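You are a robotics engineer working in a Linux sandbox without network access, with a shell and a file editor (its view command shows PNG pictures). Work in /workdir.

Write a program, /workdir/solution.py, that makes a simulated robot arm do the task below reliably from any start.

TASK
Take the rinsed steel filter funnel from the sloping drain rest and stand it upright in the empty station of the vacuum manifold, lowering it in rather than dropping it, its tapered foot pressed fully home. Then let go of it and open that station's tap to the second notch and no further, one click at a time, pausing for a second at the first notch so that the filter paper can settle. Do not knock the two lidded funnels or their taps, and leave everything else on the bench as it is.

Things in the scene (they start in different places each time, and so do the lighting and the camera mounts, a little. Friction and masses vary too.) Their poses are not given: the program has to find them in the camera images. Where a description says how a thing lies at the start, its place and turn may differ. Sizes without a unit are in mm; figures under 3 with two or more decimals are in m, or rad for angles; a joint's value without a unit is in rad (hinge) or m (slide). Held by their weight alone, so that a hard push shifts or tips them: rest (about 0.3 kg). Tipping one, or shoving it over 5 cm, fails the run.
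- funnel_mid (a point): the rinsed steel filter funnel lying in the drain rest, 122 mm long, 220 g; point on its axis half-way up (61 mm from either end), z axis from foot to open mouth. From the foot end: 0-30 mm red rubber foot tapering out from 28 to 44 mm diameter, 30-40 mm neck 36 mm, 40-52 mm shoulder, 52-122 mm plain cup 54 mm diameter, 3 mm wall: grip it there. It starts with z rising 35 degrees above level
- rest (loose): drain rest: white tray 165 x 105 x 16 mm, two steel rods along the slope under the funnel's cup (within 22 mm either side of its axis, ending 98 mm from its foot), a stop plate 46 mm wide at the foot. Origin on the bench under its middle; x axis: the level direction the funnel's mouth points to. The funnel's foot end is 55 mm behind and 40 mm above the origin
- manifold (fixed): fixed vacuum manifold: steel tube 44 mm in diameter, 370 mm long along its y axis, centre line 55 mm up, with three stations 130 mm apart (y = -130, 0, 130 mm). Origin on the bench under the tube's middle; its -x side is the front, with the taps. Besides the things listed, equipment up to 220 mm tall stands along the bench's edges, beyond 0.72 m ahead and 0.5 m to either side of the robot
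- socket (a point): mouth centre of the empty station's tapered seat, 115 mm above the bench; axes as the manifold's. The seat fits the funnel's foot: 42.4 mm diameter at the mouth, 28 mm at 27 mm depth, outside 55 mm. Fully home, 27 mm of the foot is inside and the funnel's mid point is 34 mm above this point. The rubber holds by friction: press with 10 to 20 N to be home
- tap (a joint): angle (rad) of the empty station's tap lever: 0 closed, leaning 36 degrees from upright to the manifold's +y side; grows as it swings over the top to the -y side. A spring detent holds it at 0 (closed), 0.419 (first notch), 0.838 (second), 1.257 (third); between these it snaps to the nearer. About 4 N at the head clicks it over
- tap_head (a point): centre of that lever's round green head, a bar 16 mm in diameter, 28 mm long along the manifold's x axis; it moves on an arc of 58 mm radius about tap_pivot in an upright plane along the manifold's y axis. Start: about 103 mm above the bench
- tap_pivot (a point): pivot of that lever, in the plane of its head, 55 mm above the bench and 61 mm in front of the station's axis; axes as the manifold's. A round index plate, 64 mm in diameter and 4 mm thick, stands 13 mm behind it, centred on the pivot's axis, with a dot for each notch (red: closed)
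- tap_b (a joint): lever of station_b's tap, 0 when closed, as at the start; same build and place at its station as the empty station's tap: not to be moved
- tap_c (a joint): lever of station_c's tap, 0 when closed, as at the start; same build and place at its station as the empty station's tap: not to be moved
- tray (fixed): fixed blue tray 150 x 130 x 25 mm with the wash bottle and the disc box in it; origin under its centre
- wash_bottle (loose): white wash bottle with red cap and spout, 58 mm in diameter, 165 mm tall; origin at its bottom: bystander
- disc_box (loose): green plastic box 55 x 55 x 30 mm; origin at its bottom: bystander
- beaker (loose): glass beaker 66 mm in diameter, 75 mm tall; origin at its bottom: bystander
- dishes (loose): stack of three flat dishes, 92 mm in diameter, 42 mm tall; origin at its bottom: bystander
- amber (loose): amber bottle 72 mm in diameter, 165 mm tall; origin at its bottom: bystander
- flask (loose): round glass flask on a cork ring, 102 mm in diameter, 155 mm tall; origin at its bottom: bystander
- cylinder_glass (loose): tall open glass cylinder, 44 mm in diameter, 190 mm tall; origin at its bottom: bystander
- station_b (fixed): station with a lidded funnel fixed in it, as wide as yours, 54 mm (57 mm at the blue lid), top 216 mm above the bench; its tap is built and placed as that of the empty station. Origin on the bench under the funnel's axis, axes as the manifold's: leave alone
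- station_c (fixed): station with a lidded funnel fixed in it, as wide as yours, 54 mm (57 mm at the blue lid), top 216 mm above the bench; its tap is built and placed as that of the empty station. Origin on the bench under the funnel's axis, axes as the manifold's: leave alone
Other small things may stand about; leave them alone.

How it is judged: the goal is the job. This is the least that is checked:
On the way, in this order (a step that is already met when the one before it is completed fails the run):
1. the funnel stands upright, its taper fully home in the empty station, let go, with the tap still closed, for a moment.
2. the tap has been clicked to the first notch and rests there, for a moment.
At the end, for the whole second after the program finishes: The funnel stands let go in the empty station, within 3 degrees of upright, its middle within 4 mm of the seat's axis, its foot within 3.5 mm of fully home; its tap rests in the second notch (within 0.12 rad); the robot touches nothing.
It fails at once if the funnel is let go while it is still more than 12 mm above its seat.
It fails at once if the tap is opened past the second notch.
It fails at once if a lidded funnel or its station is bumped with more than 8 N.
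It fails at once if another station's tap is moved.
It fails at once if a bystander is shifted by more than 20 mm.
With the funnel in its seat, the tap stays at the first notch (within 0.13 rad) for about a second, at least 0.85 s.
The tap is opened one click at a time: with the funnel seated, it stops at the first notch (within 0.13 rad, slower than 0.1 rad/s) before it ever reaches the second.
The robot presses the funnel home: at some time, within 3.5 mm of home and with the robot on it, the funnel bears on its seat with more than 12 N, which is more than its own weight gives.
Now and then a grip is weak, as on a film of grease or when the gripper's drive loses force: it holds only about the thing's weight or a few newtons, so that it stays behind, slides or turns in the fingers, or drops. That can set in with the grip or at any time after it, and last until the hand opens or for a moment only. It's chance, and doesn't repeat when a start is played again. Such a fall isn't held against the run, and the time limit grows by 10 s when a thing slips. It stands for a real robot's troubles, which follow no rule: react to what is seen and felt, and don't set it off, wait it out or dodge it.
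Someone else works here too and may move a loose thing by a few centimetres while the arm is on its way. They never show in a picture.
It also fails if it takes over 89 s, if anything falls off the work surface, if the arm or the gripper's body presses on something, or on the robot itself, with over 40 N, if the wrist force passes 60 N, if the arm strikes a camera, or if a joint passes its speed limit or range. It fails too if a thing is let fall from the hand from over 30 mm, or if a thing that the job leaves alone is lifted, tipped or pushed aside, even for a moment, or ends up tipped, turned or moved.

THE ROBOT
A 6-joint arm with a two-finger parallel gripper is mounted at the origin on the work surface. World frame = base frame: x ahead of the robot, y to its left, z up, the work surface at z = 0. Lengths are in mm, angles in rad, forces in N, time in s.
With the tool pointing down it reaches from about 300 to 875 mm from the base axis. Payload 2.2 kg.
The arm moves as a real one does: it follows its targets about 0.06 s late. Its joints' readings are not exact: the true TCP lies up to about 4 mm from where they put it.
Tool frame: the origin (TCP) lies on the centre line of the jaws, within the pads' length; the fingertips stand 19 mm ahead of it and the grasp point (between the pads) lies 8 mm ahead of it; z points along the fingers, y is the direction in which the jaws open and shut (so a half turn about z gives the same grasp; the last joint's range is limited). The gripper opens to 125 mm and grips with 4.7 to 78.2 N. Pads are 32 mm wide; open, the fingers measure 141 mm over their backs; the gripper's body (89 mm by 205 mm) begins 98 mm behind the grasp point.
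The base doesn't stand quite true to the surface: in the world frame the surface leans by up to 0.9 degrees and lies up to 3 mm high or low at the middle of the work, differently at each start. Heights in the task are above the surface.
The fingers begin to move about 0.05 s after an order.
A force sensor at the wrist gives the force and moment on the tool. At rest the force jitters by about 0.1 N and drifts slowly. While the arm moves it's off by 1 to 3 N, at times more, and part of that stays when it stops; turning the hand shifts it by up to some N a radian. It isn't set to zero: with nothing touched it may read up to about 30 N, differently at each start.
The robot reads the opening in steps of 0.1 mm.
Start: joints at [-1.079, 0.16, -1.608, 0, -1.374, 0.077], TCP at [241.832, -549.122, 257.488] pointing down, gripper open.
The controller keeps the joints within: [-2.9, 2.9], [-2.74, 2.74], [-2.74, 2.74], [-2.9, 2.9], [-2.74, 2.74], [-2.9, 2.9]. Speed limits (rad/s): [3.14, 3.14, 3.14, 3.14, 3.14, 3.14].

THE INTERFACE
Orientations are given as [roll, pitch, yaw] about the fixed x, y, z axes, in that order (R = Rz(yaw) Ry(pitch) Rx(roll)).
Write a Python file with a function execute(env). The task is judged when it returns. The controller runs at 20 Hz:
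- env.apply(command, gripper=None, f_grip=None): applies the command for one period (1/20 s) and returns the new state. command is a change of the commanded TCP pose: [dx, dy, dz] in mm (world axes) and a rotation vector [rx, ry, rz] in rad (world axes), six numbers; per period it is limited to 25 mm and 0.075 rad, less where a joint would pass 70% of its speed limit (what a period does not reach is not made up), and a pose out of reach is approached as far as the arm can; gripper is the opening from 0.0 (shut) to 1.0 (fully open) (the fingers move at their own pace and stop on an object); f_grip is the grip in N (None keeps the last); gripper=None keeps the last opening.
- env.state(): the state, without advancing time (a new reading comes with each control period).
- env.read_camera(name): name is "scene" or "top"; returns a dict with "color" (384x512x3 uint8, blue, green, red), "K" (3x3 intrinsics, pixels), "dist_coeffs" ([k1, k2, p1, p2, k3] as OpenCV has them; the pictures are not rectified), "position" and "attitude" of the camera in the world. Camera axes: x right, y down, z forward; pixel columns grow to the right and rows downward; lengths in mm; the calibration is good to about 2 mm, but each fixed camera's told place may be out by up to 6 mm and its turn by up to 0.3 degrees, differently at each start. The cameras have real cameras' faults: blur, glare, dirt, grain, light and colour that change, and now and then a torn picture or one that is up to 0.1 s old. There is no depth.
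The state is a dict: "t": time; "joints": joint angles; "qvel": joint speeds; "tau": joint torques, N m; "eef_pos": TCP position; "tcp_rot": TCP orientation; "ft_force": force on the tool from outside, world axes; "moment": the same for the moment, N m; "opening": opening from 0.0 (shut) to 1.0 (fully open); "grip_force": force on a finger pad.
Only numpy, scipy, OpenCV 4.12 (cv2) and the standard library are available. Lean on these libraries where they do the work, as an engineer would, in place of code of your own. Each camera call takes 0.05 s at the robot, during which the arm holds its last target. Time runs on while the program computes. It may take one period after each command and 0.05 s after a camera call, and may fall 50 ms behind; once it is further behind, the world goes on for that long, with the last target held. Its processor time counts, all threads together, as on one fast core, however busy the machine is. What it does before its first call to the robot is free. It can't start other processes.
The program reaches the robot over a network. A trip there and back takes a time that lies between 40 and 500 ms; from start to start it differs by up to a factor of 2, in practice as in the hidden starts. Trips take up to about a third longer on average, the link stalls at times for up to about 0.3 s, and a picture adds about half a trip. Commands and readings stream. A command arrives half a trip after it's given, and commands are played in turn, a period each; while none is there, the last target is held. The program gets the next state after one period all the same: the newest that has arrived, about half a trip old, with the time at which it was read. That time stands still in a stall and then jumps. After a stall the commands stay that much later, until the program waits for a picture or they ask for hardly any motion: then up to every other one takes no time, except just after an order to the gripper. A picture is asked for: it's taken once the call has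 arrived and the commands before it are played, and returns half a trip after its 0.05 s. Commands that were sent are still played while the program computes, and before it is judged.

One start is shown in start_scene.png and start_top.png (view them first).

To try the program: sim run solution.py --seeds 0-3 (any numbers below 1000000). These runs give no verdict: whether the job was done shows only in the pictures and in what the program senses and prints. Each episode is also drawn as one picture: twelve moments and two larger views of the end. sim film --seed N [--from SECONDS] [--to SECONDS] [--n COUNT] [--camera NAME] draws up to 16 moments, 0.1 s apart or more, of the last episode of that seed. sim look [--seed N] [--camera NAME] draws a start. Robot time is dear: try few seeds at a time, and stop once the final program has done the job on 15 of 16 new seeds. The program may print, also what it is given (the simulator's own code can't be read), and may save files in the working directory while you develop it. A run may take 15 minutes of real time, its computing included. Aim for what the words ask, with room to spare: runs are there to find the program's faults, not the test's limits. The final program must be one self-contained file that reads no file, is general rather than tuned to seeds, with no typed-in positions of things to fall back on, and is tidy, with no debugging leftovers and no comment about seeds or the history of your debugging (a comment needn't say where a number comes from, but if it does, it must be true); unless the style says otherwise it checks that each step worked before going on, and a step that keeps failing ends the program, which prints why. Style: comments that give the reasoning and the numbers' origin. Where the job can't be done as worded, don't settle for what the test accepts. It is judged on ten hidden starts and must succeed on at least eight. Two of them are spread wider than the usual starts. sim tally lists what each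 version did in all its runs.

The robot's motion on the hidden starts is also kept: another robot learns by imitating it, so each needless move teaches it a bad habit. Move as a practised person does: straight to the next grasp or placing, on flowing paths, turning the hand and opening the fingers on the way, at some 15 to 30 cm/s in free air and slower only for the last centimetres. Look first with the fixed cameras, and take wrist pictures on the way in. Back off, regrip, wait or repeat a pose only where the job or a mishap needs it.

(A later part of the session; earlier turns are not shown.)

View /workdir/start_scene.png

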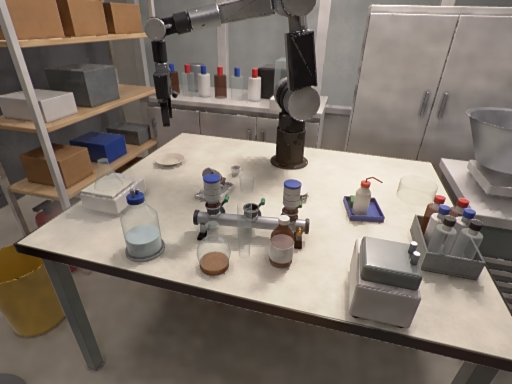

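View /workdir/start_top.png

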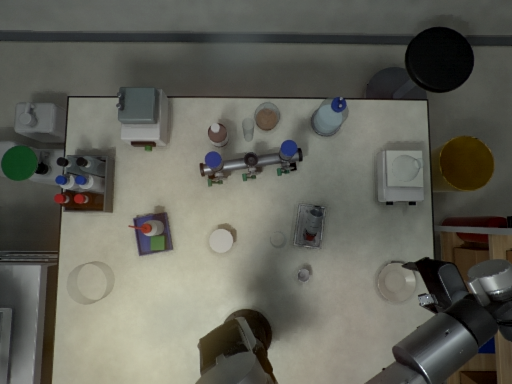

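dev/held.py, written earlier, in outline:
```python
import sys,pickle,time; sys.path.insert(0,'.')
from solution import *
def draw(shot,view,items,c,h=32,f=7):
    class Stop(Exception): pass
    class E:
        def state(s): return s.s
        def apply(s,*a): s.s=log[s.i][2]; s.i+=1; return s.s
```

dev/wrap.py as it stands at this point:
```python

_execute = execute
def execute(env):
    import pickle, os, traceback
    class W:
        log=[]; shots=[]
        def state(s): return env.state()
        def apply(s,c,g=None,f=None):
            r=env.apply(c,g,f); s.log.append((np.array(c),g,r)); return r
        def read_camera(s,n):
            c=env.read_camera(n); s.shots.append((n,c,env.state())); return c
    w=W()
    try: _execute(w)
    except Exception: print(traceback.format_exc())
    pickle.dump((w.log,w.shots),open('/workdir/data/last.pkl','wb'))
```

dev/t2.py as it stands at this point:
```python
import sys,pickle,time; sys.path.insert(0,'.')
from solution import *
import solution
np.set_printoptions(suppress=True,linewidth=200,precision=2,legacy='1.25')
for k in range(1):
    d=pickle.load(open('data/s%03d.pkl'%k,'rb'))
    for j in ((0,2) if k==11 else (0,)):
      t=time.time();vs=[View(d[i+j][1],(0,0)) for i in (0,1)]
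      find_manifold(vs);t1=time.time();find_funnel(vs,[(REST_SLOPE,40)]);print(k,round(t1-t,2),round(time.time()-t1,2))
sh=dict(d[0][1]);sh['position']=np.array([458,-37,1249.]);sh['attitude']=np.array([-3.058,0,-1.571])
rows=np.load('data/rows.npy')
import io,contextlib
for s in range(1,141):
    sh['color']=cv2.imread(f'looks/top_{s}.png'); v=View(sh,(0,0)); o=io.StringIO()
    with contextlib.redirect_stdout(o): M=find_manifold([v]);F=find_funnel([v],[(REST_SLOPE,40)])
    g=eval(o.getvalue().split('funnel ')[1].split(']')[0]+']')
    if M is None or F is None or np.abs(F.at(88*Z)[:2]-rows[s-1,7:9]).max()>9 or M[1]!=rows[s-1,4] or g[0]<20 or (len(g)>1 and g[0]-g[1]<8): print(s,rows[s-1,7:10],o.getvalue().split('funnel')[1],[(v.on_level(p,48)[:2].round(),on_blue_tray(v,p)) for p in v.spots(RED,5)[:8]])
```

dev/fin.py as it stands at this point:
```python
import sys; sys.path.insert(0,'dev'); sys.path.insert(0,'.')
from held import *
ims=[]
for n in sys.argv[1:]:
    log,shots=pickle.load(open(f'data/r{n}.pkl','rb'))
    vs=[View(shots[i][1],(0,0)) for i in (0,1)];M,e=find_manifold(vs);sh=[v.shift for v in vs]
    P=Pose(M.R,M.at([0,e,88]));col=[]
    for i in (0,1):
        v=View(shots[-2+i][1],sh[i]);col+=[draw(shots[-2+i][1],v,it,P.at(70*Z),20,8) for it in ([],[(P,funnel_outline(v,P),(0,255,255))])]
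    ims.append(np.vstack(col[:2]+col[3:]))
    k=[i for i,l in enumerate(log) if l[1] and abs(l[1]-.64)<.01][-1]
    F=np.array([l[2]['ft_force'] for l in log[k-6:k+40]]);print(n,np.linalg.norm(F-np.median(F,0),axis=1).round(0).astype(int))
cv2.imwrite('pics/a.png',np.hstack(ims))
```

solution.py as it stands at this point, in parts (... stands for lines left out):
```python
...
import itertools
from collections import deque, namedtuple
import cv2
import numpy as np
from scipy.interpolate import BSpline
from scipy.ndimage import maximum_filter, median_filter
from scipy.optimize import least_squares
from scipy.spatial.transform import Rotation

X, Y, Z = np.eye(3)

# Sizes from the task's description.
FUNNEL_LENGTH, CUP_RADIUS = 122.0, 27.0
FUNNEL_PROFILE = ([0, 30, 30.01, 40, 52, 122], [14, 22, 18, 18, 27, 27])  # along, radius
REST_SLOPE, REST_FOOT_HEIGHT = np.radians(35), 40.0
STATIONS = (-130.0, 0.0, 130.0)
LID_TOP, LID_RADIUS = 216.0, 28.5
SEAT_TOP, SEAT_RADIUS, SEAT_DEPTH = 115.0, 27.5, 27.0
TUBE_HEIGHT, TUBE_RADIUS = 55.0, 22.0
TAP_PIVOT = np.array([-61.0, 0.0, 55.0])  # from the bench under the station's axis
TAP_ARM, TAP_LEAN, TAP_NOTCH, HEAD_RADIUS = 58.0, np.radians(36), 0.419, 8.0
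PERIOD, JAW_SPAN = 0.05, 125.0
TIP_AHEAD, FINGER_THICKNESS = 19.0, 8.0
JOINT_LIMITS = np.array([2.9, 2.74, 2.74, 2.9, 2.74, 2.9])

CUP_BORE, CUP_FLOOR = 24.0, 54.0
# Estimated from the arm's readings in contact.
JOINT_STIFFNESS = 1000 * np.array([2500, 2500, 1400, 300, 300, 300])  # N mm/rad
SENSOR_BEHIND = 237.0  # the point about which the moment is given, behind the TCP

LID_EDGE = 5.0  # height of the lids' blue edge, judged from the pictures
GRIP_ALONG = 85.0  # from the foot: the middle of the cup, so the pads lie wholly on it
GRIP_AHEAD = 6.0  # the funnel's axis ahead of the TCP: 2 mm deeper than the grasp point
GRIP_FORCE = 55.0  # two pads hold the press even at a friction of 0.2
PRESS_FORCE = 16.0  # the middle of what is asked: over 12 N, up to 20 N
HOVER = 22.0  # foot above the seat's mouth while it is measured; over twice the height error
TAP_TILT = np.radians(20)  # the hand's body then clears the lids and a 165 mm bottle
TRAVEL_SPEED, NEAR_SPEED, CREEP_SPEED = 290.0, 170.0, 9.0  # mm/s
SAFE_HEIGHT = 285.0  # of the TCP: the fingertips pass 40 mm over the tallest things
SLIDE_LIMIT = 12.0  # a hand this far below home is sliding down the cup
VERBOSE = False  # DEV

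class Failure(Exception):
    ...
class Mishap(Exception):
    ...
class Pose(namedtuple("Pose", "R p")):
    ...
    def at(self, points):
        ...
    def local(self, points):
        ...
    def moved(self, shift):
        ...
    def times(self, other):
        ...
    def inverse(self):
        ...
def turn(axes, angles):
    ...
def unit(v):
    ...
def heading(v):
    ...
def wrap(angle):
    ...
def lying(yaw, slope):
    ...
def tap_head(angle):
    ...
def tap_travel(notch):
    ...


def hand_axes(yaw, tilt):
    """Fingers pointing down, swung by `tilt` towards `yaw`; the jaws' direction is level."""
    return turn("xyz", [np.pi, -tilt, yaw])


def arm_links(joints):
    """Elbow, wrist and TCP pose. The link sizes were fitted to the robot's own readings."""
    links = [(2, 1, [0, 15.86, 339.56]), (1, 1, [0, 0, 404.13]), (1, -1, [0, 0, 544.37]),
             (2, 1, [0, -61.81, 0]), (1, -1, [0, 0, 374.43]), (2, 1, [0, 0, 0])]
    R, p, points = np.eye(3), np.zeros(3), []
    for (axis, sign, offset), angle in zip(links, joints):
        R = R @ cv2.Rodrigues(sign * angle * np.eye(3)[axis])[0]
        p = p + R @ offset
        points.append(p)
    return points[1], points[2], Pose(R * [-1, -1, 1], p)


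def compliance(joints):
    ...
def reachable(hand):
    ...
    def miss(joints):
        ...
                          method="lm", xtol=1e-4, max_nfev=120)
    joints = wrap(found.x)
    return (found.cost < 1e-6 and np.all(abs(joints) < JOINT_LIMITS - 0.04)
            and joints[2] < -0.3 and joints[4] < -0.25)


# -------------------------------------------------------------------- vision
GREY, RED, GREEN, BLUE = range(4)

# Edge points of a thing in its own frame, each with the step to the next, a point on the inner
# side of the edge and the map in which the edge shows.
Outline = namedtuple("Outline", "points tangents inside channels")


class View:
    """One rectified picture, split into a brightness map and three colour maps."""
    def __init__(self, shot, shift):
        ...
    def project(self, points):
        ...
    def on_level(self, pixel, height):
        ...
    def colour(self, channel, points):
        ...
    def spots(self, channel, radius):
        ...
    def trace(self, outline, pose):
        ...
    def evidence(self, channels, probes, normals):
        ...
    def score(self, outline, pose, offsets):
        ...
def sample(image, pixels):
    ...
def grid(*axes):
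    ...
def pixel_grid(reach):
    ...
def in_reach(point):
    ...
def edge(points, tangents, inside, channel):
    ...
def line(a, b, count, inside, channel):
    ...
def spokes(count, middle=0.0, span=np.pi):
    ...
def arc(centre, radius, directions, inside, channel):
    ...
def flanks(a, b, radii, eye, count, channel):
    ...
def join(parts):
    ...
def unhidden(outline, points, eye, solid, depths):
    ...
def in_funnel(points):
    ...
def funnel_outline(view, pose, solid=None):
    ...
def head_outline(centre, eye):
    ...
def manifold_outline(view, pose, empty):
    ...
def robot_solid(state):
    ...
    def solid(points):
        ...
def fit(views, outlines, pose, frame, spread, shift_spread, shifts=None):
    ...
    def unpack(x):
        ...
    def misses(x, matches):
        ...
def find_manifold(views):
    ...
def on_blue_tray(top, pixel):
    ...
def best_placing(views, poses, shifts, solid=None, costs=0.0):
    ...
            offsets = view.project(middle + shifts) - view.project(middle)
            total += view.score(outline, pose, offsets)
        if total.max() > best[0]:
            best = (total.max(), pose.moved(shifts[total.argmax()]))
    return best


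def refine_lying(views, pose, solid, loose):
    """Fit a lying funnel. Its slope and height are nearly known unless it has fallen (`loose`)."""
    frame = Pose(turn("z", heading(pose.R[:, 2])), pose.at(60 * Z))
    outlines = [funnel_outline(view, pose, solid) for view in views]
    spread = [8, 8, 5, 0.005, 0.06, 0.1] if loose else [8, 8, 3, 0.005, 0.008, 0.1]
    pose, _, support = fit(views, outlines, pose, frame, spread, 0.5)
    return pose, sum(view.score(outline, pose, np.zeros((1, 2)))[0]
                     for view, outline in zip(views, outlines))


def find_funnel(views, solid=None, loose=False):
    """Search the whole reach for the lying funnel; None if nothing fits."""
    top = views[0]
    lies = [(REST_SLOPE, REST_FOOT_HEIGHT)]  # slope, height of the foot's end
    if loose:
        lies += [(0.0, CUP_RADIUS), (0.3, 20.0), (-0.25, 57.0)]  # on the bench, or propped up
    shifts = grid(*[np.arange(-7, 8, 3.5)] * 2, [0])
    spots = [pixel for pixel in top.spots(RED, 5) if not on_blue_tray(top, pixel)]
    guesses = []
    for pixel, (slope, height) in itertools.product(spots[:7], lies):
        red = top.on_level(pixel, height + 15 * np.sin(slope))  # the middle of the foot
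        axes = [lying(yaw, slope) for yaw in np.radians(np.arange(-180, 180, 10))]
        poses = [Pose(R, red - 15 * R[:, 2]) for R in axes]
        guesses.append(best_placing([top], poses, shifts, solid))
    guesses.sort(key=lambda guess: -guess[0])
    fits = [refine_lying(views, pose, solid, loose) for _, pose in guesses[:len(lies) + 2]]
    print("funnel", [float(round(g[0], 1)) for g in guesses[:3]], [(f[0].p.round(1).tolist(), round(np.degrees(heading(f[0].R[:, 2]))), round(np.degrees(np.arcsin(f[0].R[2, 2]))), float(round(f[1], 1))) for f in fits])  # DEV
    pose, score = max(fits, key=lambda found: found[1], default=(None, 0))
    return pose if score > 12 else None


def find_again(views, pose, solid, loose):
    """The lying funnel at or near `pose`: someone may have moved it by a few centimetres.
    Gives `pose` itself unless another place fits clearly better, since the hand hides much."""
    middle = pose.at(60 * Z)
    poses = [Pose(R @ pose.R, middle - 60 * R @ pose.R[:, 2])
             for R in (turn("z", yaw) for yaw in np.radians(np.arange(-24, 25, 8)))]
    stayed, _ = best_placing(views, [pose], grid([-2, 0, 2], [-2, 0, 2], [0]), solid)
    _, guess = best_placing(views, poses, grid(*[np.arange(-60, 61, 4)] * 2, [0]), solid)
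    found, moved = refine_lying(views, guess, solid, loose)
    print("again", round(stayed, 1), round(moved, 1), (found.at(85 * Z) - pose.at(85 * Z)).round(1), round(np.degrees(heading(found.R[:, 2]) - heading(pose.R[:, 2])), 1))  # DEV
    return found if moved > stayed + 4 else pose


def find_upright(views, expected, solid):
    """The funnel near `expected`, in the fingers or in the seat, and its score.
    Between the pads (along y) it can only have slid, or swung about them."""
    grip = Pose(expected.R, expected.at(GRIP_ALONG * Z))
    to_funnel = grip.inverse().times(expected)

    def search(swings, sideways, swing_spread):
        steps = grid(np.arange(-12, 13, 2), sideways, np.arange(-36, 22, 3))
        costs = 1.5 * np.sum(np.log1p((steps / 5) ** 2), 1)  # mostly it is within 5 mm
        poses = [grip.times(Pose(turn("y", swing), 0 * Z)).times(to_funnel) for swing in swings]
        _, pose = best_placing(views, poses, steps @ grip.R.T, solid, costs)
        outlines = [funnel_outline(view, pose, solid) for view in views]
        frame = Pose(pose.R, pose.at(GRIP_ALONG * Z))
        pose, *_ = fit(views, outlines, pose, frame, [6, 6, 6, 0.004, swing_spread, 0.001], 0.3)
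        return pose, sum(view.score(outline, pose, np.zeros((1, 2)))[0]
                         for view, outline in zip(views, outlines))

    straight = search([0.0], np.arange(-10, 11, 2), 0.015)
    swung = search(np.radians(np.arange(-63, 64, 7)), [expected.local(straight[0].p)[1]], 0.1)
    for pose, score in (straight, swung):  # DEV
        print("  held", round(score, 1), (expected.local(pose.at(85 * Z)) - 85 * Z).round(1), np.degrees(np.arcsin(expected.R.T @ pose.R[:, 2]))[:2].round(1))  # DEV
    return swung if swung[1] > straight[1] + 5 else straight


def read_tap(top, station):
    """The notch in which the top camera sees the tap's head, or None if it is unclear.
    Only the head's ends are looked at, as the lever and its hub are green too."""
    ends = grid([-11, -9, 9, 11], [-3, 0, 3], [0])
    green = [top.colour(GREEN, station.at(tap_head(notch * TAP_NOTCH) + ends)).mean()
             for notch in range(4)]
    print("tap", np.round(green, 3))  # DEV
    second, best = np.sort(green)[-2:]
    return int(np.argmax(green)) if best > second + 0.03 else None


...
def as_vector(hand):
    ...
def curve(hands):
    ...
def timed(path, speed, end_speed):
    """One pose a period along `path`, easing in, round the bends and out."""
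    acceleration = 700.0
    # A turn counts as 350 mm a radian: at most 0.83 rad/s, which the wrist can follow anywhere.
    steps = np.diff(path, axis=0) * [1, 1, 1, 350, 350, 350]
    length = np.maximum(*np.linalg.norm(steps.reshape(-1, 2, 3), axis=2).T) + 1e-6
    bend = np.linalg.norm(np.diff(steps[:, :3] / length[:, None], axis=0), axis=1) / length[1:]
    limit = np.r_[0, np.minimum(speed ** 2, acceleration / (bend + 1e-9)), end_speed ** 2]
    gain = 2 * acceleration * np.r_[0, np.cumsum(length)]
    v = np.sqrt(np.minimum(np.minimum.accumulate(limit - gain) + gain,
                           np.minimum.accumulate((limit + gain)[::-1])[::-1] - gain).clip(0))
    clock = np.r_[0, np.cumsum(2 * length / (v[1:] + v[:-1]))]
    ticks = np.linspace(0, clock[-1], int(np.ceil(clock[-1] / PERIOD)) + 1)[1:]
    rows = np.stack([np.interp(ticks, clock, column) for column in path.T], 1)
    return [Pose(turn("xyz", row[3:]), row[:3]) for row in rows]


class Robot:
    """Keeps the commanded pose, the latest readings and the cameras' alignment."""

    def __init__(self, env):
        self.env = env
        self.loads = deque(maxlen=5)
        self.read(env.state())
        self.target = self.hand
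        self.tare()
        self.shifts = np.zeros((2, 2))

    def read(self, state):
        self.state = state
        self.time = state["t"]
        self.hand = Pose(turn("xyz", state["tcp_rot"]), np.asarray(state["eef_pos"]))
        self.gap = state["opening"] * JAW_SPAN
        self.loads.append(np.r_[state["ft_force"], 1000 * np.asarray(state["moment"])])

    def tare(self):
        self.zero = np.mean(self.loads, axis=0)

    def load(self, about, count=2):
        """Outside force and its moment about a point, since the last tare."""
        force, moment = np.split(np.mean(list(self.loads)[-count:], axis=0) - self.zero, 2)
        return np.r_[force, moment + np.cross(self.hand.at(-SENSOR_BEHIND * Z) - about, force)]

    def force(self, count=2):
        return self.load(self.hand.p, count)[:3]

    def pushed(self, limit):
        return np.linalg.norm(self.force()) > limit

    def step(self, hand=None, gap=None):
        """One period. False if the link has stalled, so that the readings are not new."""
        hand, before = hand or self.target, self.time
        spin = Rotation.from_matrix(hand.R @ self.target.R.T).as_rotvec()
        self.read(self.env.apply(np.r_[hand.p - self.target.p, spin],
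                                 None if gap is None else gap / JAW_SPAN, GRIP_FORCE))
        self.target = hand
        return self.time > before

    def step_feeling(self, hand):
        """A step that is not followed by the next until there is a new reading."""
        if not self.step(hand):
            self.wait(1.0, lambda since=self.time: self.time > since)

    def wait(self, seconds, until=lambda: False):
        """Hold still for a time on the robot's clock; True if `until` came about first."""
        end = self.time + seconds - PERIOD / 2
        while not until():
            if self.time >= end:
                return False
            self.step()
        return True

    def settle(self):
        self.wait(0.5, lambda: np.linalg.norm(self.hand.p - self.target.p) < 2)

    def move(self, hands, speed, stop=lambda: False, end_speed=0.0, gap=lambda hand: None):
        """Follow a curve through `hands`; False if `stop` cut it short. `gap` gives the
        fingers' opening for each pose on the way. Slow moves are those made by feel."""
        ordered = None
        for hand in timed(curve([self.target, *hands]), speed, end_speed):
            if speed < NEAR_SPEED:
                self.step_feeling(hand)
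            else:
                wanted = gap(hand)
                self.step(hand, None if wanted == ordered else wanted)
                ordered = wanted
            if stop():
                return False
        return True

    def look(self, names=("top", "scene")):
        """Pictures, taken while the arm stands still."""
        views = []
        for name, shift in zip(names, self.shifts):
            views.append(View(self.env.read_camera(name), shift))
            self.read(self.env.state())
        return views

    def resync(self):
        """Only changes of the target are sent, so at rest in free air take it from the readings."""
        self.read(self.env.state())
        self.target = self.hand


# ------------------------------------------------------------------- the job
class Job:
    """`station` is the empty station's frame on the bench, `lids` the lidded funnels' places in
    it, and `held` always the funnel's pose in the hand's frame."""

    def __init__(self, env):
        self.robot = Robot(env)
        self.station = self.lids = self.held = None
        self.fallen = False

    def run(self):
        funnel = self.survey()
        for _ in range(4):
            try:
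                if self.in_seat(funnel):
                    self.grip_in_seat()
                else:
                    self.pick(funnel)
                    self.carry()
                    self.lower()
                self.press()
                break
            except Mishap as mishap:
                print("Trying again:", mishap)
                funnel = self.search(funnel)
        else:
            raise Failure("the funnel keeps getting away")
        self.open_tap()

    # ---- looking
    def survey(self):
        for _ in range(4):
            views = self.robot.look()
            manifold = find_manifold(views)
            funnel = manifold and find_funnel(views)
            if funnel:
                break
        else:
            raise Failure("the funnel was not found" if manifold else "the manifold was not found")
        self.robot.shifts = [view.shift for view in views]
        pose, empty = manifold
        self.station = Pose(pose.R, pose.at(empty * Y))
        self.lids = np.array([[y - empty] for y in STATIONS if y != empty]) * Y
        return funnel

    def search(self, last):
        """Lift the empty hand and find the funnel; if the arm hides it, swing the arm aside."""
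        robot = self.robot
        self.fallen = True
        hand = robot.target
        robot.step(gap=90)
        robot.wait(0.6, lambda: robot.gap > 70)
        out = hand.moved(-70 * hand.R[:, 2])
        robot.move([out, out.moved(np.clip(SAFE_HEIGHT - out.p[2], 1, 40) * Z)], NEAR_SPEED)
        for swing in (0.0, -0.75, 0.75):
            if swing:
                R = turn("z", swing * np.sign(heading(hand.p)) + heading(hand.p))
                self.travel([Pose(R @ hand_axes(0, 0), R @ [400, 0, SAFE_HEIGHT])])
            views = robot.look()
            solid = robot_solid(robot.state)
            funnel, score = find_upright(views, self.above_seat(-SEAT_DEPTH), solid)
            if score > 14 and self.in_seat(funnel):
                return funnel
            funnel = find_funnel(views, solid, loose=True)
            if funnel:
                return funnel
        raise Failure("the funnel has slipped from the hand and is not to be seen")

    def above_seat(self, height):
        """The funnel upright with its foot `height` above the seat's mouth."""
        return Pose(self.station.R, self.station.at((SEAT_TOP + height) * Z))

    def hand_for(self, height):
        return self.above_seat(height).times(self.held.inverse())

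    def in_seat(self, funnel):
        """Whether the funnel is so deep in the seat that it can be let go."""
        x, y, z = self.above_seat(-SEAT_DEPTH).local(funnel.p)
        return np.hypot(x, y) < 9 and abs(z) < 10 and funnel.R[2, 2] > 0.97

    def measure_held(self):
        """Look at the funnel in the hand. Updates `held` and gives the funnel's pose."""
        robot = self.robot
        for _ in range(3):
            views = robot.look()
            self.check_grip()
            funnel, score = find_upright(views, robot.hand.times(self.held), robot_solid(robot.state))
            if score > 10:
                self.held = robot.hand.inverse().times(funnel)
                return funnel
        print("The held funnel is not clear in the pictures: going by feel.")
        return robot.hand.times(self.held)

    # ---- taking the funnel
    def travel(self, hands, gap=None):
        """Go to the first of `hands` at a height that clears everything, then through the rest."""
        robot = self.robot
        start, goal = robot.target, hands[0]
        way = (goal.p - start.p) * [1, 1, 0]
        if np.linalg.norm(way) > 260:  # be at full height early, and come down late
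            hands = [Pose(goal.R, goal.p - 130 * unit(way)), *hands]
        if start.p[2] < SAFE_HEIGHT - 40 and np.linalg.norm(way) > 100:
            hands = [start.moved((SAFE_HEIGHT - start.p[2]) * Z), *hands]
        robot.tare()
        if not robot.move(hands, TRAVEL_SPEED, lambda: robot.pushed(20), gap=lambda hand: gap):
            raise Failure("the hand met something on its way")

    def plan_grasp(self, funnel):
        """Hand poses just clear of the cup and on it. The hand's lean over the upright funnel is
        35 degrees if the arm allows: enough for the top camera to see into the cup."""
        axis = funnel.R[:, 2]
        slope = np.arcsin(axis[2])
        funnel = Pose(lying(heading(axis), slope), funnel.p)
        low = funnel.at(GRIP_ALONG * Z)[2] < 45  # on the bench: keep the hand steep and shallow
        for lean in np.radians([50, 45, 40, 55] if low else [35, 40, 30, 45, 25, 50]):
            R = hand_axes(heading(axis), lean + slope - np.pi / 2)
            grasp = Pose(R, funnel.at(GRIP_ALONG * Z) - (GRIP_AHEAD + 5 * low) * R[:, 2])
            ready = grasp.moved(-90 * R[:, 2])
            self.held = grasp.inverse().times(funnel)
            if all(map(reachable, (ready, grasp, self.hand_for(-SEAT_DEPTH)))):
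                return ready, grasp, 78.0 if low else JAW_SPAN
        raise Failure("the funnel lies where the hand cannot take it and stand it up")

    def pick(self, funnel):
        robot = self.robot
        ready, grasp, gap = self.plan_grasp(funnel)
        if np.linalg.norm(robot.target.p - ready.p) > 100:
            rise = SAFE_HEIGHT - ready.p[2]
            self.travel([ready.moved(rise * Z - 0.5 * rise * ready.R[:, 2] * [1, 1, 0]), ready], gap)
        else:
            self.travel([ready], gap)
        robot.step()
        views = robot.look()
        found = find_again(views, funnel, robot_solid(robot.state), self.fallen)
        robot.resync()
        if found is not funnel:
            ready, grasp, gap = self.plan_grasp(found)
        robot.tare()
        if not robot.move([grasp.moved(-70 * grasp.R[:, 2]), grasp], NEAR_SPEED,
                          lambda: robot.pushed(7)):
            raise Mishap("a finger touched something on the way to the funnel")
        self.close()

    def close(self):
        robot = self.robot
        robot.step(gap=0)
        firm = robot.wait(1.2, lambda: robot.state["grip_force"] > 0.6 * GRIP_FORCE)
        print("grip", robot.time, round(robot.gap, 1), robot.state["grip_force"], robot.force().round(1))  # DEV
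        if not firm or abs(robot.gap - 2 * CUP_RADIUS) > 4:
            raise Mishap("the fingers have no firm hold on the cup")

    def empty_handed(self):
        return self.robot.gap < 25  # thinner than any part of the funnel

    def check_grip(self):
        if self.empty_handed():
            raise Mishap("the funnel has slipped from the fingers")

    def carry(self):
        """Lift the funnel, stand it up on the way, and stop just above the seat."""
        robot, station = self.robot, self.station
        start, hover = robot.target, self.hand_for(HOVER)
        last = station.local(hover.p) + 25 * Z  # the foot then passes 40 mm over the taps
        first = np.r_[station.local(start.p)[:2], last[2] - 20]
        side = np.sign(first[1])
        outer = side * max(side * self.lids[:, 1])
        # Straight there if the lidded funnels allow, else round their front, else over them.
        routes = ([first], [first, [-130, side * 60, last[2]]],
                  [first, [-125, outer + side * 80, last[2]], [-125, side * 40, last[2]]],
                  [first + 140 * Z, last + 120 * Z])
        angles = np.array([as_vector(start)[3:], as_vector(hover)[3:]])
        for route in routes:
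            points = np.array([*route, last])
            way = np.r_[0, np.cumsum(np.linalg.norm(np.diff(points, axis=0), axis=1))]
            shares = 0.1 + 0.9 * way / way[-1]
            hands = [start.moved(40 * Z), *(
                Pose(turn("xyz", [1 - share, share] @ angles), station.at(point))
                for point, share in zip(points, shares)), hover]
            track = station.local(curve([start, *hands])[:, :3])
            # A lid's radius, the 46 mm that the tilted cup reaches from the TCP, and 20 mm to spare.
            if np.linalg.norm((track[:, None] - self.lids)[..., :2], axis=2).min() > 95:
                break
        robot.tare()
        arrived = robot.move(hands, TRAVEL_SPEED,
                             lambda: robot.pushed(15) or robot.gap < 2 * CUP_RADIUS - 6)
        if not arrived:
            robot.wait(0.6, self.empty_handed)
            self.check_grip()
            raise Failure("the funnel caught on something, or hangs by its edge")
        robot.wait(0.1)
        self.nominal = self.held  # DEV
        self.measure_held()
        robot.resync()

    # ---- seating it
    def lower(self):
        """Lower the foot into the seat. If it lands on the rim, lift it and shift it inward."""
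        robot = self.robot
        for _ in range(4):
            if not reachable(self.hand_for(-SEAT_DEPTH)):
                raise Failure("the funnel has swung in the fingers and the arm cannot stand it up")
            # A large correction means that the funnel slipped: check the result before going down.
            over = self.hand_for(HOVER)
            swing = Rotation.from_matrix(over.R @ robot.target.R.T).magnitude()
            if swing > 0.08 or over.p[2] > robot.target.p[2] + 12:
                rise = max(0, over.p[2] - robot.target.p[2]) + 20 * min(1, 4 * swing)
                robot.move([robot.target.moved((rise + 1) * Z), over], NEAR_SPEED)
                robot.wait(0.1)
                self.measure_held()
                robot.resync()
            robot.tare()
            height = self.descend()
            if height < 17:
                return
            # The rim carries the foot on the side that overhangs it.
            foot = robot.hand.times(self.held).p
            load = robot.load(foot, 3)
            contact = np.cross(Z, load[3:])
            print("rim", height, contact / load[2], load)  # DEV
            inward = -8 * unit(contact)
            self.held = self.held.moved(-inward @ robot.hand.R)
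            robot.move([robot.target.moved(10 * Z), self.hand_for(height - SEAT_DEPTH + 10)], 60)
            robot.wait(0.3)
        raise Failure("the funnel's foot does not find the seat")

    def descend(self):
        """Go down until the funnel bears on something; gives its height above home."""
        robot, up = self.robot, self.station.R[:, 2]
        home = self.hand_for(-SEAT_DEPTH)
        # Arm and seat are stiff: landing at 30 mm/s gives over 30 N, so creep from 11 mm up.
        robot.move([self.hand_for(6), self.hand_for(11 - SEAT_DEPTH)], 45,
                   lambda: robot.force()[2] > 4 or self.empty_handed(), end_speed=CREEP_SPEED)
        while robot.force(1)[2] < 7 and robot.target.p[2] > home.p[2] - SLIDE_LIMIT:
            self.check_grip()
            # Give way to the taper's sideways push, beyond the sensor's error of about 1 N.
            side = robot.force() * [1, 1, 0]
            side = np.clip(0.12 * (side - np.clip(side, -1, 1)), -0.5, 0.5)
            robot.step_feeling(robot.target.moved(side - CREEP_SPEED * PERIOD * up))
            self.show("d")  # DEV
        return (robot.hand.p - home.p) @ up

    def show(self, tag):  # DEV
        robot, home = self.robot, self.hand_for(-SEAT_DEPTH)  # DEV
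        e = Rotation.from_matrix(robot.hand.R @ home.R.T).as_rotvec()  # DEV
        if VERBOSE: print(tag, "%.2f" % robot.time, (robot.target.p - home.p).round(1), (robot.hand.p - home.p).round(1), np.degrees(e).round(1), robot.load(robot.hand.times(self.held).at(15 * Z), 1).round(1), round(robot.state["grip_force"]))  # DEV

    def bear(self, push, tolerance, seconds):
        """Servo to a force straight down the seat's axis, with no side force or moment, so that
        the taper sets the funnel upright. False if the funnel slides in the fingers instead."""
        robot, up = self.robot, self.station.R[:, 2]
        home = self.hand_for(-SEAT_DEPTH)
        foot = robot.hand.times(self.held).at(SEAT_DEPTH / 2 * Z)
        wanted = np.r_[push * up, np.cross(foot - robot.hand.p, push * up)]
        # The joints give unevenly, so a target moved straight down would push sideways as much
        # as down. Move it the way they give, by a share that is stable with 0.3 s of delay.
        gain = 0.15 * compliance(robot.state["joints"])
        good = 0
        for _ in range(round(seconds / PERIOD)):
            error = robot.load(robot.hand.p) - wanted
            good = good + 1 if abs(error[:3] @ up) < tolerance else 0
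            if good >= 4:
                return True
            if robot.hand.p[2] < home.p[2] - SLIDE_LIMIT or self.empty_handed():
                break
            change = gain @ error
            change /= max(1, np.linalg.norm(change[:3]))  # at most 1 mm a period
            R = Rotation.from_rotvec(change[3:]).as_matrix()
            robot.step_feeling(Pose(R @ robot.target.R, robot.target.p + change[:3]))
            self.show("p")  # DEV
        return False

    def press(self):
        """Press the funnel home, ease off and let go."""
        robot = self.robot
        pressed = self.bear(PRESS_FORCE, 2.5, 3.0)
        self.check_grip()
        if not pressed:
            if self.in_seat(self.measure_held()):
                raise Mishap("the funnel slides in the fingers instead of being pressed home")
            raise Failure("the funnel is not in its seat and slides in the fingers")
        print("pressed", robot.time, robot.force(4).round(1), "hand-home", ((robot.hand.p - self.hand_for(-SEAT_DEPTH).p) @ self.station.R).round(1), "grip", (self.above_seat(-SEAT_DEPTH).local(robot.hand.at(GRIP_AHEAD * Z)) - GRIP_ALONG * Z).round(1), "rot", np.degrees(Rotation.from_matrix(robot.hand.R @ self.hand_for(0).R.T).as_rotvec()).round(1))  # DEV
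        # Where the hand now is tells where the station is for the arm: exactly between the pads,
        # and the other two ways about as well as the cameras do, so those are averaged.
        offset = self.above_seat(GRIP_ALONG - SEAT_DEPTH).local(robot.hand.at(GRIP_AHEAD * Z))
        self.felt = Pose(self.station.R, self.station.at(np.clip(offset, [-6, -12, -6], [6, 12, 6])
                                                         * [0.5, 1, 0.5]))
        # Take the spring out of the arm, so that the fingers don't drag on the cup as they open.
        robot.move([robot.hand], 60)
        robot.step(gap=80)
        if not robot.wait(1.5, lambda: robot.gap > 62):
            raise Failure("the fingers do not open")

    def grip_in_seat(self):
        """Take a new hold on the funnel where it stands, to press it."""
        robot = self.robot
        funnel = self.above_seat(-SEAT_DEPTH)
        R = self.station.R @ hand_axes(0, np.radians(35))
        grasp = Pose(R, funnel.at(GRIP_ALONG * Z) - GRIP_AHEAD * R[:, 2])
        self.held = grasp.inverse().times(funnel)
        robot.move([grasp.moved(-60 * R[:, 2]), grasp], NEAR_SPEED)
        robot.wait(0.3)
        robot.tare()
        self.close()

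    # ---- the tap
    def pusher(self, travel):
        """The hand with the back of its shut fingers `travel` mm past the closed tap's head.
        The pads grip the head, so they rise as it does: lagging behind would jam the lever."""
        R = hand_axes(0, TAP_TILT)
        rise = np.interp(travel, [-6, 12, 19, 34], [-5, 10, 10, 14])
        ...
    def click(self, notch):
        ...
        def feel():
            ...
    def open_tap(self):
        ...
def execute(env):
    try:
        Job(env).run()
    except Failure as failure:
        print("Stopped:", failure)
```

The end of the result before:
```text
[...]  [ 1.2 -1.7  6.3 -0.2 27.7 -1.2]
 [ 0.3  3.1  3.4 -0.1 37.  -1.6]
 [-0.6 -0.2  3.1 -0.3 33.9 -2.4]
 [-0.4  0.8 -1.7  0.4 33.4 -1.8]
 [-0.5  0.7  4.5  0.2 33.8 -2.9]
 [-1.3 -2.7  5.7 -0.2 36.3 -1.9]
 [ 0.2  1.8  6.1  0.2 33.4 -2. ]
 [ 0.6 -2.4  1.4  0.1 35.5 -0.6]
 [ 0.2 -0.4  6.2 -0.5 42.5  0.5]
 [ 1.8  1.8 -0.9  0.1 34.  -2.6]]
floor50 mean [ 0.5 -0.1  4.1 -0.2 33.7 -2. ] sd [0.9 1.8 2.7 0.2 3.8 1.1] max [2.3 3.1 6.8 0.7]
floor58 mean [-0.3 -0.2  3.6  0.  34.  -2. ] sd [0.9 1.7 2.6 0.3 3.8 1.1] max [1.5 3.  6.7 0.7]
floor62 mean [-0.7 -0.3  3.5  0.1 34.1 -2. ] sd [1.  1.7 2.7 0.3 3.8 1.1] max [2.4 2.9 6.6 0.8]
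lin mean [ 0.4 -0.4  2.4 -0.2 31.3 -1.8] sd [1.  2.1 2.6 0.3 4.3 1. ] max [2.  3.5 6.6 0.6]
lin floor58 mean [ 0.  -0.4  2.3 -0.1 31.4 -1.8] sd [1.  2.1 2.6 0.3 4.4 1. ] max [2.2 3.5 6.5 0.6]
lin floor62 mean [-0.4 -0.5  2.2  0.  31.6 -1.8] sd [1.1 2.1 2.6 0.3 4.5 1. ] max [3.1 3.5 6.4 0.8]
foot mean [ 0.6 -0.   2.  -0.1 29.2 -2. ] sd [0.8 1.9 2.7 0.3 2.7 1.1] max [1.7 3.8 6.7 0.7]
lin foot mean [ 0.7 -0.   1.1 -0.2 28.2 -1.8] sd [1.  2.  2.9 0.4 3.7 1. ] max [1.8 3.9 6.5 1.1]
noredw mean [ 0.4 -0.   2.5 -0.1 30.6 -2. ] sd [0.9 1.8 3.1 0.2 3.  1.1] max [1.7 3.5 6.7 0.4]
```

```bash
cd /workdir; python3 - <<'E'
s=open('solution.py').read()
def rep(a,b):
    global s
    assert a in s,a
    s=s.replace(a,b)
def between(a,b,new):
    global s
    i=s.index(a);j=s.index(b,i);s=s[:i]+new+s[j:]
rep("CUP_BORE, CUP_FLOOR = 24.0, 54.0\n","")
rep("FUNNEL_LENGTH, CUP_RADIUS = 122.0, 27.0","FUNNEL_LENGTH, CUP_RADIUS, CUP_BORE = 122.0, 27.0, 24.0")
rep("LID_EDGE = 5.0  # height of the lids' blue edge, judged from the pictures\n","""# Judged from the pictures.
LID_EDGE = 5.0  # height of the lids' blue edge
CUP_FLOOR = 57.0  # from the foot to the floor inside the cup

# Choices.
""")
rep("HOVER = 22.0  # foot above the seat's mouth while it is measured; over twice the height error","HOVER = 30.0  # foot above the seat's mouth while it is measured: room for a slide in the pads")
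between("def refine_lying","def find_funnel",'''def refine(views, pose, frame, spread, shift_spread, solid):
    """Fit the funnel from a near guess. Gives its pose and its score."""
    outlines = [funnel_outline(view, pose, solid) for view in views]
    pose, *_ = fit(views, outlines, pose, frame, spread, shift_spread)
    return pose, sum(view.score(outline, pose, pixel_grid(0))[0]
                     for view, outline in zip(views, outlines))


def refine_lying(views, pose, solid, loose):
    """A lying funnel's slope and height are nearly known, unless it has fallen (`loose`)."""
    frame = Pose(turn("z", heading(pose.R[:, 2])), pose.at(60 * Z))
    spread = [8, 8, 5, 0.005, 0.06, 0.1] if loose else [8, 8, 3, 0.005, 0.008, 0.1]
    return refine(views, pose, frame, spread, 0.5, solid)


''')
rep("    return pose if score > 12 else None","    return pose if score > FOUND else None")
rep("GREY, RED, GREEN, BLUE = range(4)\n","GREY, RED, GREEN, BLUE = range(4)\nFOUND = 16.0  # the funnel in plain view scores 25 to 50, other things up to 13\n")
rep("    return found if moved > stayed + 4 else pose","    return (found, moved) if moved > stayed + 4 else (pose, stayed)")
rep('''    Gives `pose` itself unless another place fits clearly better, since the hand hides much."""''','''    Gives a pose and its score: `pose` itself unless another fits clearly better."""''')
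between("def find_upright","def read_tap",'''def find_held(views, expected, solid):
    """The funnel in the fingers, and its score. The pads (either side along y) let it only
    slide between them or swing about them."""
    grip = Pose(expected.R, expected.at(GRIP_ALONG * Z))

    def search(swings, sideways, swing_spread):
        steps = grid(np.arange(-12, 13, 2), sideways, np.arange(-39, 22, 3))
        costs = 1.5 * np.sum(np.log1p((steps / 5) ** 2), 1)  # mostly it is within 5 mm
        axes = [grip.R @ turn("y", swing) for swing in swings]
        poses = [Pose(R, grip.p - GRIP_ALONG * R[:, 2]) for R in axes]
        _, pose = best_placing(views, poses, steps @ grip.R.T, solid, costs)
        frame = Pose(pose.R, pose.at(GRIP_ALONG * Z))
        return refine(views, pose, frame, [6, 6, 6, 0.004, swing_spread, 0.001], 0.3, solid)

    straight = search([0.0], np.arange(-10, 11, 2), 0.015)
    swung = search(np.radians(np.arange(-63, 64, 7)), [expected.local(straight[0].p)[1]], 0.1)
    for pose, score in (straight, swung):  # DEV
        print("  held", round(score, 1), (expected.local(pose.at(85 * Z)) - 85 * Z).round(1), np.degrees(np.arcsin(expected.R.T @ pose.R[:, 2]))[:2].round(1))  # DEV
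    # A swing is hard to see from these cameras, so it has to fit clearly better.
    return swung if swung[1] > straight[1] + 5 else straight


def seen_in_seat(views, home, solid):
    """Whether the funnel stands in the seat, deep enough to be let go."""
    def hiding(points):
        x, y, z = np.moveaxis(home.local(points), -1, 0)
        return solid(points) | ((np.hypot(x, y) < SEAT_RADIUS) & (z < SEAT_DEPTH))

    shifts = grid([-4, -2, 0, 2, 4], [-2, 0, 2], np.arange(-6, 34, 3)) @ home.R.T
    score, pose = best_placing(views, [home], shifts, hiding)
    print("  seated", round(score, 1), home.local(pose.p).round(1))  # DEV
    return score > FOUND and home.local(pose.p)[2] < 11


''')
between("    def run(self):","    # ---- looking",'''    def run(self):
        funnel = self.survey()
        for _ in range(4):
            try:
                if funnel is None:
                    self.regrip()
                else:
                    self.pick(funnel)
                    self.carry()
                    self.lower()
                self.press()
                break
            except Mishap as mishap:
                print("Trying again:", mishap)
                funnel = self.search(funnel)
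        else:
            raise Failure("the funnel keeps getting away")
        self.open_tap()

''')
between("    def search(self","    def above_seat",'''    def search(self, last):
        """Take the empty hand away and find the funnel; None if it stands in the seat.
        If the arm hides it, the arm swings aside."""
        robot = self.robot
        self.fallen = True
        robot.open(90)
        back = robot.target.moved(-50 * robot.target.R[:, 2])
        if back.p[2] < SAFE_HEIGHT - 40:
            robot.move([back, back.moved(-40 * back.R[:, 2])], NEAR_SPEED)
        robot.wait(0.4)  # a fallen funnel may still be rolling
        bearing = heading(robot.target.p)
        for swing in (0.0, -0.9, 0.7):
            if swing:
                R = turn("z", bearing + swing * np.sign(bearing))
                self.travel([Pose(R @ hand_axes(0, 0), R @ [400, 0, SAFE_HEIGHT])])
            views, solid = robot.look(), robot_solid(robot.state)
            if seen_in_seat(views, self.above_seat(-SEAT_DEPTH), solid):
                return None
            if last:  # most often it has stayed behind
                funnel, score = find_again(views, last, solid, True)
                if score > 1.5 * FOUND:
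                    return funnel
            funnel = find_funnel(views, solid, loose=True)
            if funnel:
                return funnel
        raise Failure("the funnel has slipped from the hand and is not to be seen")

''')
between("    def in_seat","    def measure_held","")
between("    def measure_held","    # ---- taking",'''    def measure_held(self):
        """Look at the funnel in the hand, above the seat, and update `held`."""
        robot = self.robot
        robot.wait(0.1)
        for _ in range(3):
            views, solid = robot.look(), robot_solid(robot.state)
            self.check_grip()
            funnel, score = find_held(views, robot.hand.times(self.held), solid)
            if score > FOUND:
                self.held = robot.hand.inverse().times(funnel)
                break
        else:
            print("The held funnel is not clear in the pictures: going by feel.")
        robot.resync()

''')
between("    def plan_grasp","    def empty_handed",'''    def clearance(self, hand, gap):
        """Least distance from the hand's body and fingers to the manifold and what is on it."""
        rings = LID_RADIUS * spokes(12)[:, None] + np.linspace(100, LID_TOP, 5)[:, None] * Z
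        middle = self.lids.sum(0) / 3
        tube = middle + grid([-75, -30, 25], np.linspace(-185, 185, 16), [TUBE_HEIGHT + TUBE_RADIUS])
        points = hand.local(self.station.at(np.vstack(
            [tube, *(lid + rings.reshape(-1, 3) for lid in self.lids)])))
        boxes = ((-150, [44.5, 102.5, 60]), (-36, [16, gap / 2 + FINGER_THICKNESS, 55]))
        return min(np.linalg.norm(np.maximum(abs(points - z * Z) - half, 0), axis=1).min()
                   for z, half in boxes)

    def plan_grasp(self, funnel):
        """Hand poses just clear of the cup and on it, and the opening to come in with.

        The hand's lean over the upright funnel is 35 degrees if the arm allows: enough for the
        top camera to see into the cup. Beside a lidded funnel the hand rolls a little away about
        the funnel's axis; 12 degrees still keeps the pads off the rest's rods."""
        axis = funnel.R[:, 2]
        # On the bench the hand has to be steep and shallow, and other things may lie close.
        low = funnel.at(GRIP_ALONG * Z)[2] < 45
        leans, depth, gap = (([50, 45, 40, 55], GRIP_AHEAD + 5, 78.0) if low else
                             ([35, 40, 30, 45, 25, 50], GRIP_AHEAD, JAW_SPAN))
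        for room, lean, roll in itertools.product([15, 4], leans, [0, 12, -12]):
            self.held = grip_on_cup(np.radians(lean), depth)
            R = lying(heading(axis), np.arcsin(axis[2])) @ turn("z", np.radians(roll))
            grasp = Pose(R, funnel.p).times(self.held.inverse())
            ready = grasp.moved(-90 * grasp.R[:, 2])
            if (min(self.clearance(hand, gap) for hand in (ready, grasp)) > room
                    and all(map(reachable, (ready, grasp, self.hand_for(-SEAT_DEPTH))))):
                print("plan", room, lean, roll, round(self.clearance(grasp, gap)))  # DEV
                return ready, grasp, gap
        raise Failure("the funnel lies where the hand cannot take it and stand it up")

    def approach(self, ready, gap):
        """Bring the hand to `ready`, from above unless it is close by."""
        rise = SAFE_HEIGHT - ready.p[2]
        over = ready.moved(rise * (Z - 0.5 * ready.R[:, 2] * [1, 1, 0]))
        close_by = np.linalg.norm(self.robot.target.p - ready.p) < 100
        self.travel([ready] if close_by else [over, ready], gap)

    def pick(self, funnel):
        robot = self.robot
        ready, grasp, gap = self.plan_grasp(funnel)
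        self.approach(ready, gap)
        robot.step()
        found, _ = find_again(robot.look(), funnel, robot_solid(robot.state), self.fallen)
        robot.resync()
        if found is not funnel:
            ready, grasp, gap = self.plan_grasp(found)
        robot.tare()
        if not robot.move([grasp.moved(-75 * grasp.R[:, 2]), grasp], NEAR_SPEED,
                          lambda: robot.pushed(7)):
            raise Mishap("a finger touched something on the way to the funnel")
        self.close()

    def close(self):
        """Close on the cup. If the grip is weak, open and close once more."""
        robot = self.robot
        for _ in range(2):
            robot.step(gap=0)
            firm = robot.wait(1.0, lambda: not self.weak())
            print("grip", robot.time, round(robot.gap, 1), round(robot.state["grip_force"]), robot.force().round(1))  # DEV
            if abs(robot.gap - 2 * CUP_RADIUS) > 4:
                raise Mishap("the fingers have missed the cup")
            if firm:
                return
            robot.open(75)
        raise Mishap("the grip stays weak")

    def weak(self):
        return self.robot.state["grip_force"] < 0.5 * GRIP_FORCE

''')
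between('''        robot.tare()
        arrived =''',"    # ---- seating",'''
        def weak_at_start():
            return self.weak() and np.linalg.norm(robot.target.p - start.p) < 90

        robot.tare()
        if not robot.move(hands, TRAVEL_SPEED,
                          lambda: robot.pushed(15) or self.empty_handed() or weak_at_start()):
            if robot.pushed(15):
                raise Failure("the funnel caught on something")
            robot.wait(0.3, self.empty_handed)
            self.check_grip()
            # Still over the place it came from: better to lay it back than to carry it so.
            robot.move([start.moved(20 * Z), start], 80, lambda: robot.pushed(8))
            raise Mishap("the grip gave way")
        self.measure_held()

''')
rep('''                robot.wait(0.1)
                self.measure_held()
                robot.resync()
''','''                self.measure_held()
''')
between("    def press(self)","        print(\"pressed\"",'''    def press(self):
        """Press the funnel home, ease off and let go."""
        robot = self.robot
        for _ in range(3):
            if self.bear():
                break
            self.check_grip()
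            if not seen_in_seat(robot.look(), self.above_seat(-SEAT_DEPTH), robot_solid(robot.state)):
                raise Failure("the funnel slides in the fingers and is not deep enough to let go")
            print("Gripping again: the funnel slides in the fingers instead of going home.")
            self.regrip()
        else:
            raise Failure("the funnel cannot be pressed home")
''')
between("        # Take the spring out","    # ---- the tap",'''        self.let_go()

    def let_go(self):
        """Take the spring out of the arm first, so that it doesn't jump as the fingers open."""
        self.robot.move([self.robot.hand], 60)
        self.robot.open(80)

    def regrip(self):
        """Take a new hold on the funnel where it stands in the seat, to press it."""
        robot = self.robot
        if robot.gap < 70:
            self.let_go()
        self.held = grip_on_cup(np.radians(35), GRIP_AHEAD)
        grasp = self.hand_for(-SEAT_DEPTH)
        if np.linalg.norm(robot.target.p - grasp.p) > 50:
            self.approach(grasp.moved(-90 * grasp.R[:, 2]), 90)
        else:  # just let go, so the fingers are centred on the cup better than the cameras tell
            grasp = grasp.moved(grasp.R[:, 1] * grasp.local(robot.target.p)[1])
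        robot.move([grasp], NEAR_SPEED / 2)
        robot.wait(0.4)
        robot.tare()
        self.close()

''')
rep("def bear(self, push, tolerance, seconds):","def bear(self):")
rep("np.r_[push * up, np.cross(foot - robot.hand.p, push * up)]","PRESS_FORCE * np.r_[up, np.cross(foot - robot.hand.p, up)]")
rep("range(round(seconds / PERIOD)):\n            error","range(round(3 / PERIOD)):\n            error")
rep("< tolerance else 0","< 2.5 else 0")
rep('''    def look(self, names=("top", "scene")):''','''    def open(self, gap):
        self.step(gap=gap)
        if not self.wait(1.5, lambda: self.gap > gap - 15):
            raise Failure("the fingers do not open")

    def look(self):''')
rep("zip(names, self.shifts)",'zip(("top", "scene"), self.shifts)')
rep('''def arm_links''','''def grip_on_cup(lean, depth):
    """The funnel's pose in a hand that holds it with its axis `depth` ahead of the TCP."""
    R = hand_axes(0, lean)
    return Pose(R, GRIP_ALONG * Z - depth * R[:, 2]).inverse()


def arm_links''')
between("                funnel, score = find_upright","                return\n            leave",'''                if not seen_in_seat(views, self.above_seat(-SEAT_DEPTH), robot_solid(robot.state)):
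                    raise Failure("the tap is open, but the funnel is not seen in its seat")
''')
rep("        Job(env).run()\n","        Job(env).run()\n        print(\"Done: the funnel is seated and its tap is at the second notch.\")\n")
rep("self.station = self.lids = self.held = None","self.station = self.felt = self.lids = self.held = None")
rep('''    """`station` is the empty station's frame on the bench, `lids` the lidded funnels' places in
    it, and `held` always the funnel's pose in the hand's frame."""''','''    """`station` is the empty station's frame on the bench as the cameras see it, `felt` the same
    as the arm finds it, `lids` the lidded funnels' places in it, and `held` the funnel's pose in
    the hand's frame."""''')
rep("        # Arm and seat are stiff: landing at 30 mm/s gives over 30 N, so creep from 11 mm up.\n","""        # Arm and seat are stiff: landing at 30 mm/s gives over 30 N. Home comes up to 7 mm
        # earlier than the pictures say, so creep from 11 mm above it.
""")
open('solution.py','w').write(s)
E
cat > dev/wrap.py <<'E'

_execute = execute
def execute(env):
    import pickle, os, traceback
    mode = open('/workdir/dev/fault.txt').read().split()
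    class W:
        log=[]; shots=[]; n=None; over=False
        def state(s): return env.state()
        def apply(s,c,g=None,f=None):
            if mode and not s.over:
                # emulated fault: mode, periods after the grip, duration
                if s.n is None and s.log and s.log[-1][2]['grip_force']>20: s.n=0
                if s.n is not None:
                    s.n+=1; k=s.n-int(mode[1])
                    if g is not None and g>0.5: s.over=True
                    elif 0<=k<int(mode[2]):
                        if mode[0]=='weak': f=4.7
                        else: g=float(mode[3])/125
                    elif k==int(mode[2]): g=0.0; s.over=True
            r=env.apply(c,g,f); s.log.append((np.array(c),g,r)); return r
        def read_camera(s,n):
            c=env.read_camera(n); s.shots.append((n,c,env.state())); return c
    w=W()
    try: _execute(w)
    except Exception: print(traceback.format_exc())
    pickle.dump((w.log,w.shots),open('/workdir/data/last.pkl','wb'))
E
: > dev/fault.txt
cat > dev/ext.py <<'E'
import sys,pickle,time,io,contextlib; sys.path.insert(0,'.'); sys.path.insert(0,'dev')
from held import *
import solution
rows=np.load('data/rows.npy');ok=~np.isin(rows[:,0],[11,32,76,94,116]);r=rows[ok]
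print('far',r[np.argsort(-r[:,7])[:8]][:,[0,7,8,9]].round())
print('wide left',r[np.argsort(-r[:,8]-.3*r[:,7])[:5]][:,[0,7,8,9]].round());print('wide right',r[np.argsort(r[:,8]-.3*r[:,7])[:5]][:,[0,7,8,9]].round())
print('near',r[np.argsort(r[:,1]**2+r[:,2]**2)[:4]][:,[0,1,2,3]].round(), 'yaw',r[:,9].min(),r[:,9].max())
# second look, offline: pretend the first look was off by a few centimetres
rng=np.random.default_rng(0);solution.print=lambda *a:None
for n in [1,2,3,4,5,6,7,8,11,14,35,32,116]:
    log,shots=pickle.load(open(f'data/r{n}.pkl','rb'))
    vs=[View(shots[i][1],(0,0)) for i in (0,1)];M,e=find_manifold(vs);F=find_funnel(vs);sh=[v.shift for v in vs]
    ws=[View(shots[2+i][1],sh[i]) for i in (0,1)];so=robot_solid(shots[3][2]);E=[]
    for k in range(6):
        a=rng.uniform(0,6.3);R=turn('z',rng.uniform(-.25,.25));P=Pose(R@F.R,F.at(60*Z)-60*R@F.R[:,2]+rng.uniform(15,45)*np.array([np.cos(a),np.sin(a),0]))
        t=time.time();Q,sc=find_again(ws,P,so,False);t=time.time()-t;E.append(np.linalg.norm(Q.at(85*Z)-F.at(85*Z)))
    home=Pose(M.R,M.at([0,e,88]))
    print(n,np.round(E),round(t,2),seen_in_seat(vs,home,so),seen_in_seat([View(shots[-2+i][1],sh[i]) for i in (0,1)],home,robot_solid(shots[-1][2])))
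E
OMP_NUM_THREADS=1 python3 dev/ext.py
```

```text
far [[  77.  687.  167.  -51.]
 [ 105.  676.  183.  -26.]
 [  58.  671. -192.   24.]
 [ 102.  644.  212.  -44.]
 [  41.  641. -289.  -10.]
 [  28.  635. -272.   25.]
 [  13.  626. -214.   31.]
 [  85.  623.  252.  -40.]]
wide left [[ 97. 589. 392. -25.]
 [ 53. 409. 444. -18.]
 [ 52. 468. 410.   9.]
 [ 56. 396. 416.  -5.]
 [ 69. 413. 409.  26.]]
wide right [[   3.  580. -427.   16.]
 [  35.  610. -370.   20.]
 [  81.  535. -391.   -0.]
 [ 137.  550. -383.  -10.]
 [  70.  451. -400.  -27.]]
near [[ 16. 482.  27.  -2.]
 [ 29. 480. 100.  -4.]
 [109. 489.  39.  -5.]
 [ 77. 491. -70.  -5.]] yaw -50.92188814456762 41.91259591016476
1 [0. 1. 0. 0. 1. 0.] 0.07 False False
2 [1. 1. 1. 1. 1. 1.] 0.06 False True
3 [7. 7. 7. 6. 5. 7.] 0.05 False True
4 [3. 7. 9. 6. 4. 4.] 0.05 False True
5 [1. 0. 1. 1. 1. 1.] 0.06 False True
6 [2. 3. 3. 0. 2. 1.] 0.07 False True
7 [2. 3. 3. 1. 2. 1.] 0.07 False True
8 [ 5.  4.  3. 10.  5. 18.] 0.05 False True
11 [2. 1. 1. 1. 4. 2.] 0.05 False True
14 [2. 1. 1. 2. 2. 2.] 0.06 False True
35 [1. 1. 2. 1. 2. 2.] 0.06 False True
32 [4. 4. 4. 4. 4. 5.] 0.05 False True
116 [4. 3. 4. 4. 4. 4.] 0.06 False True
```

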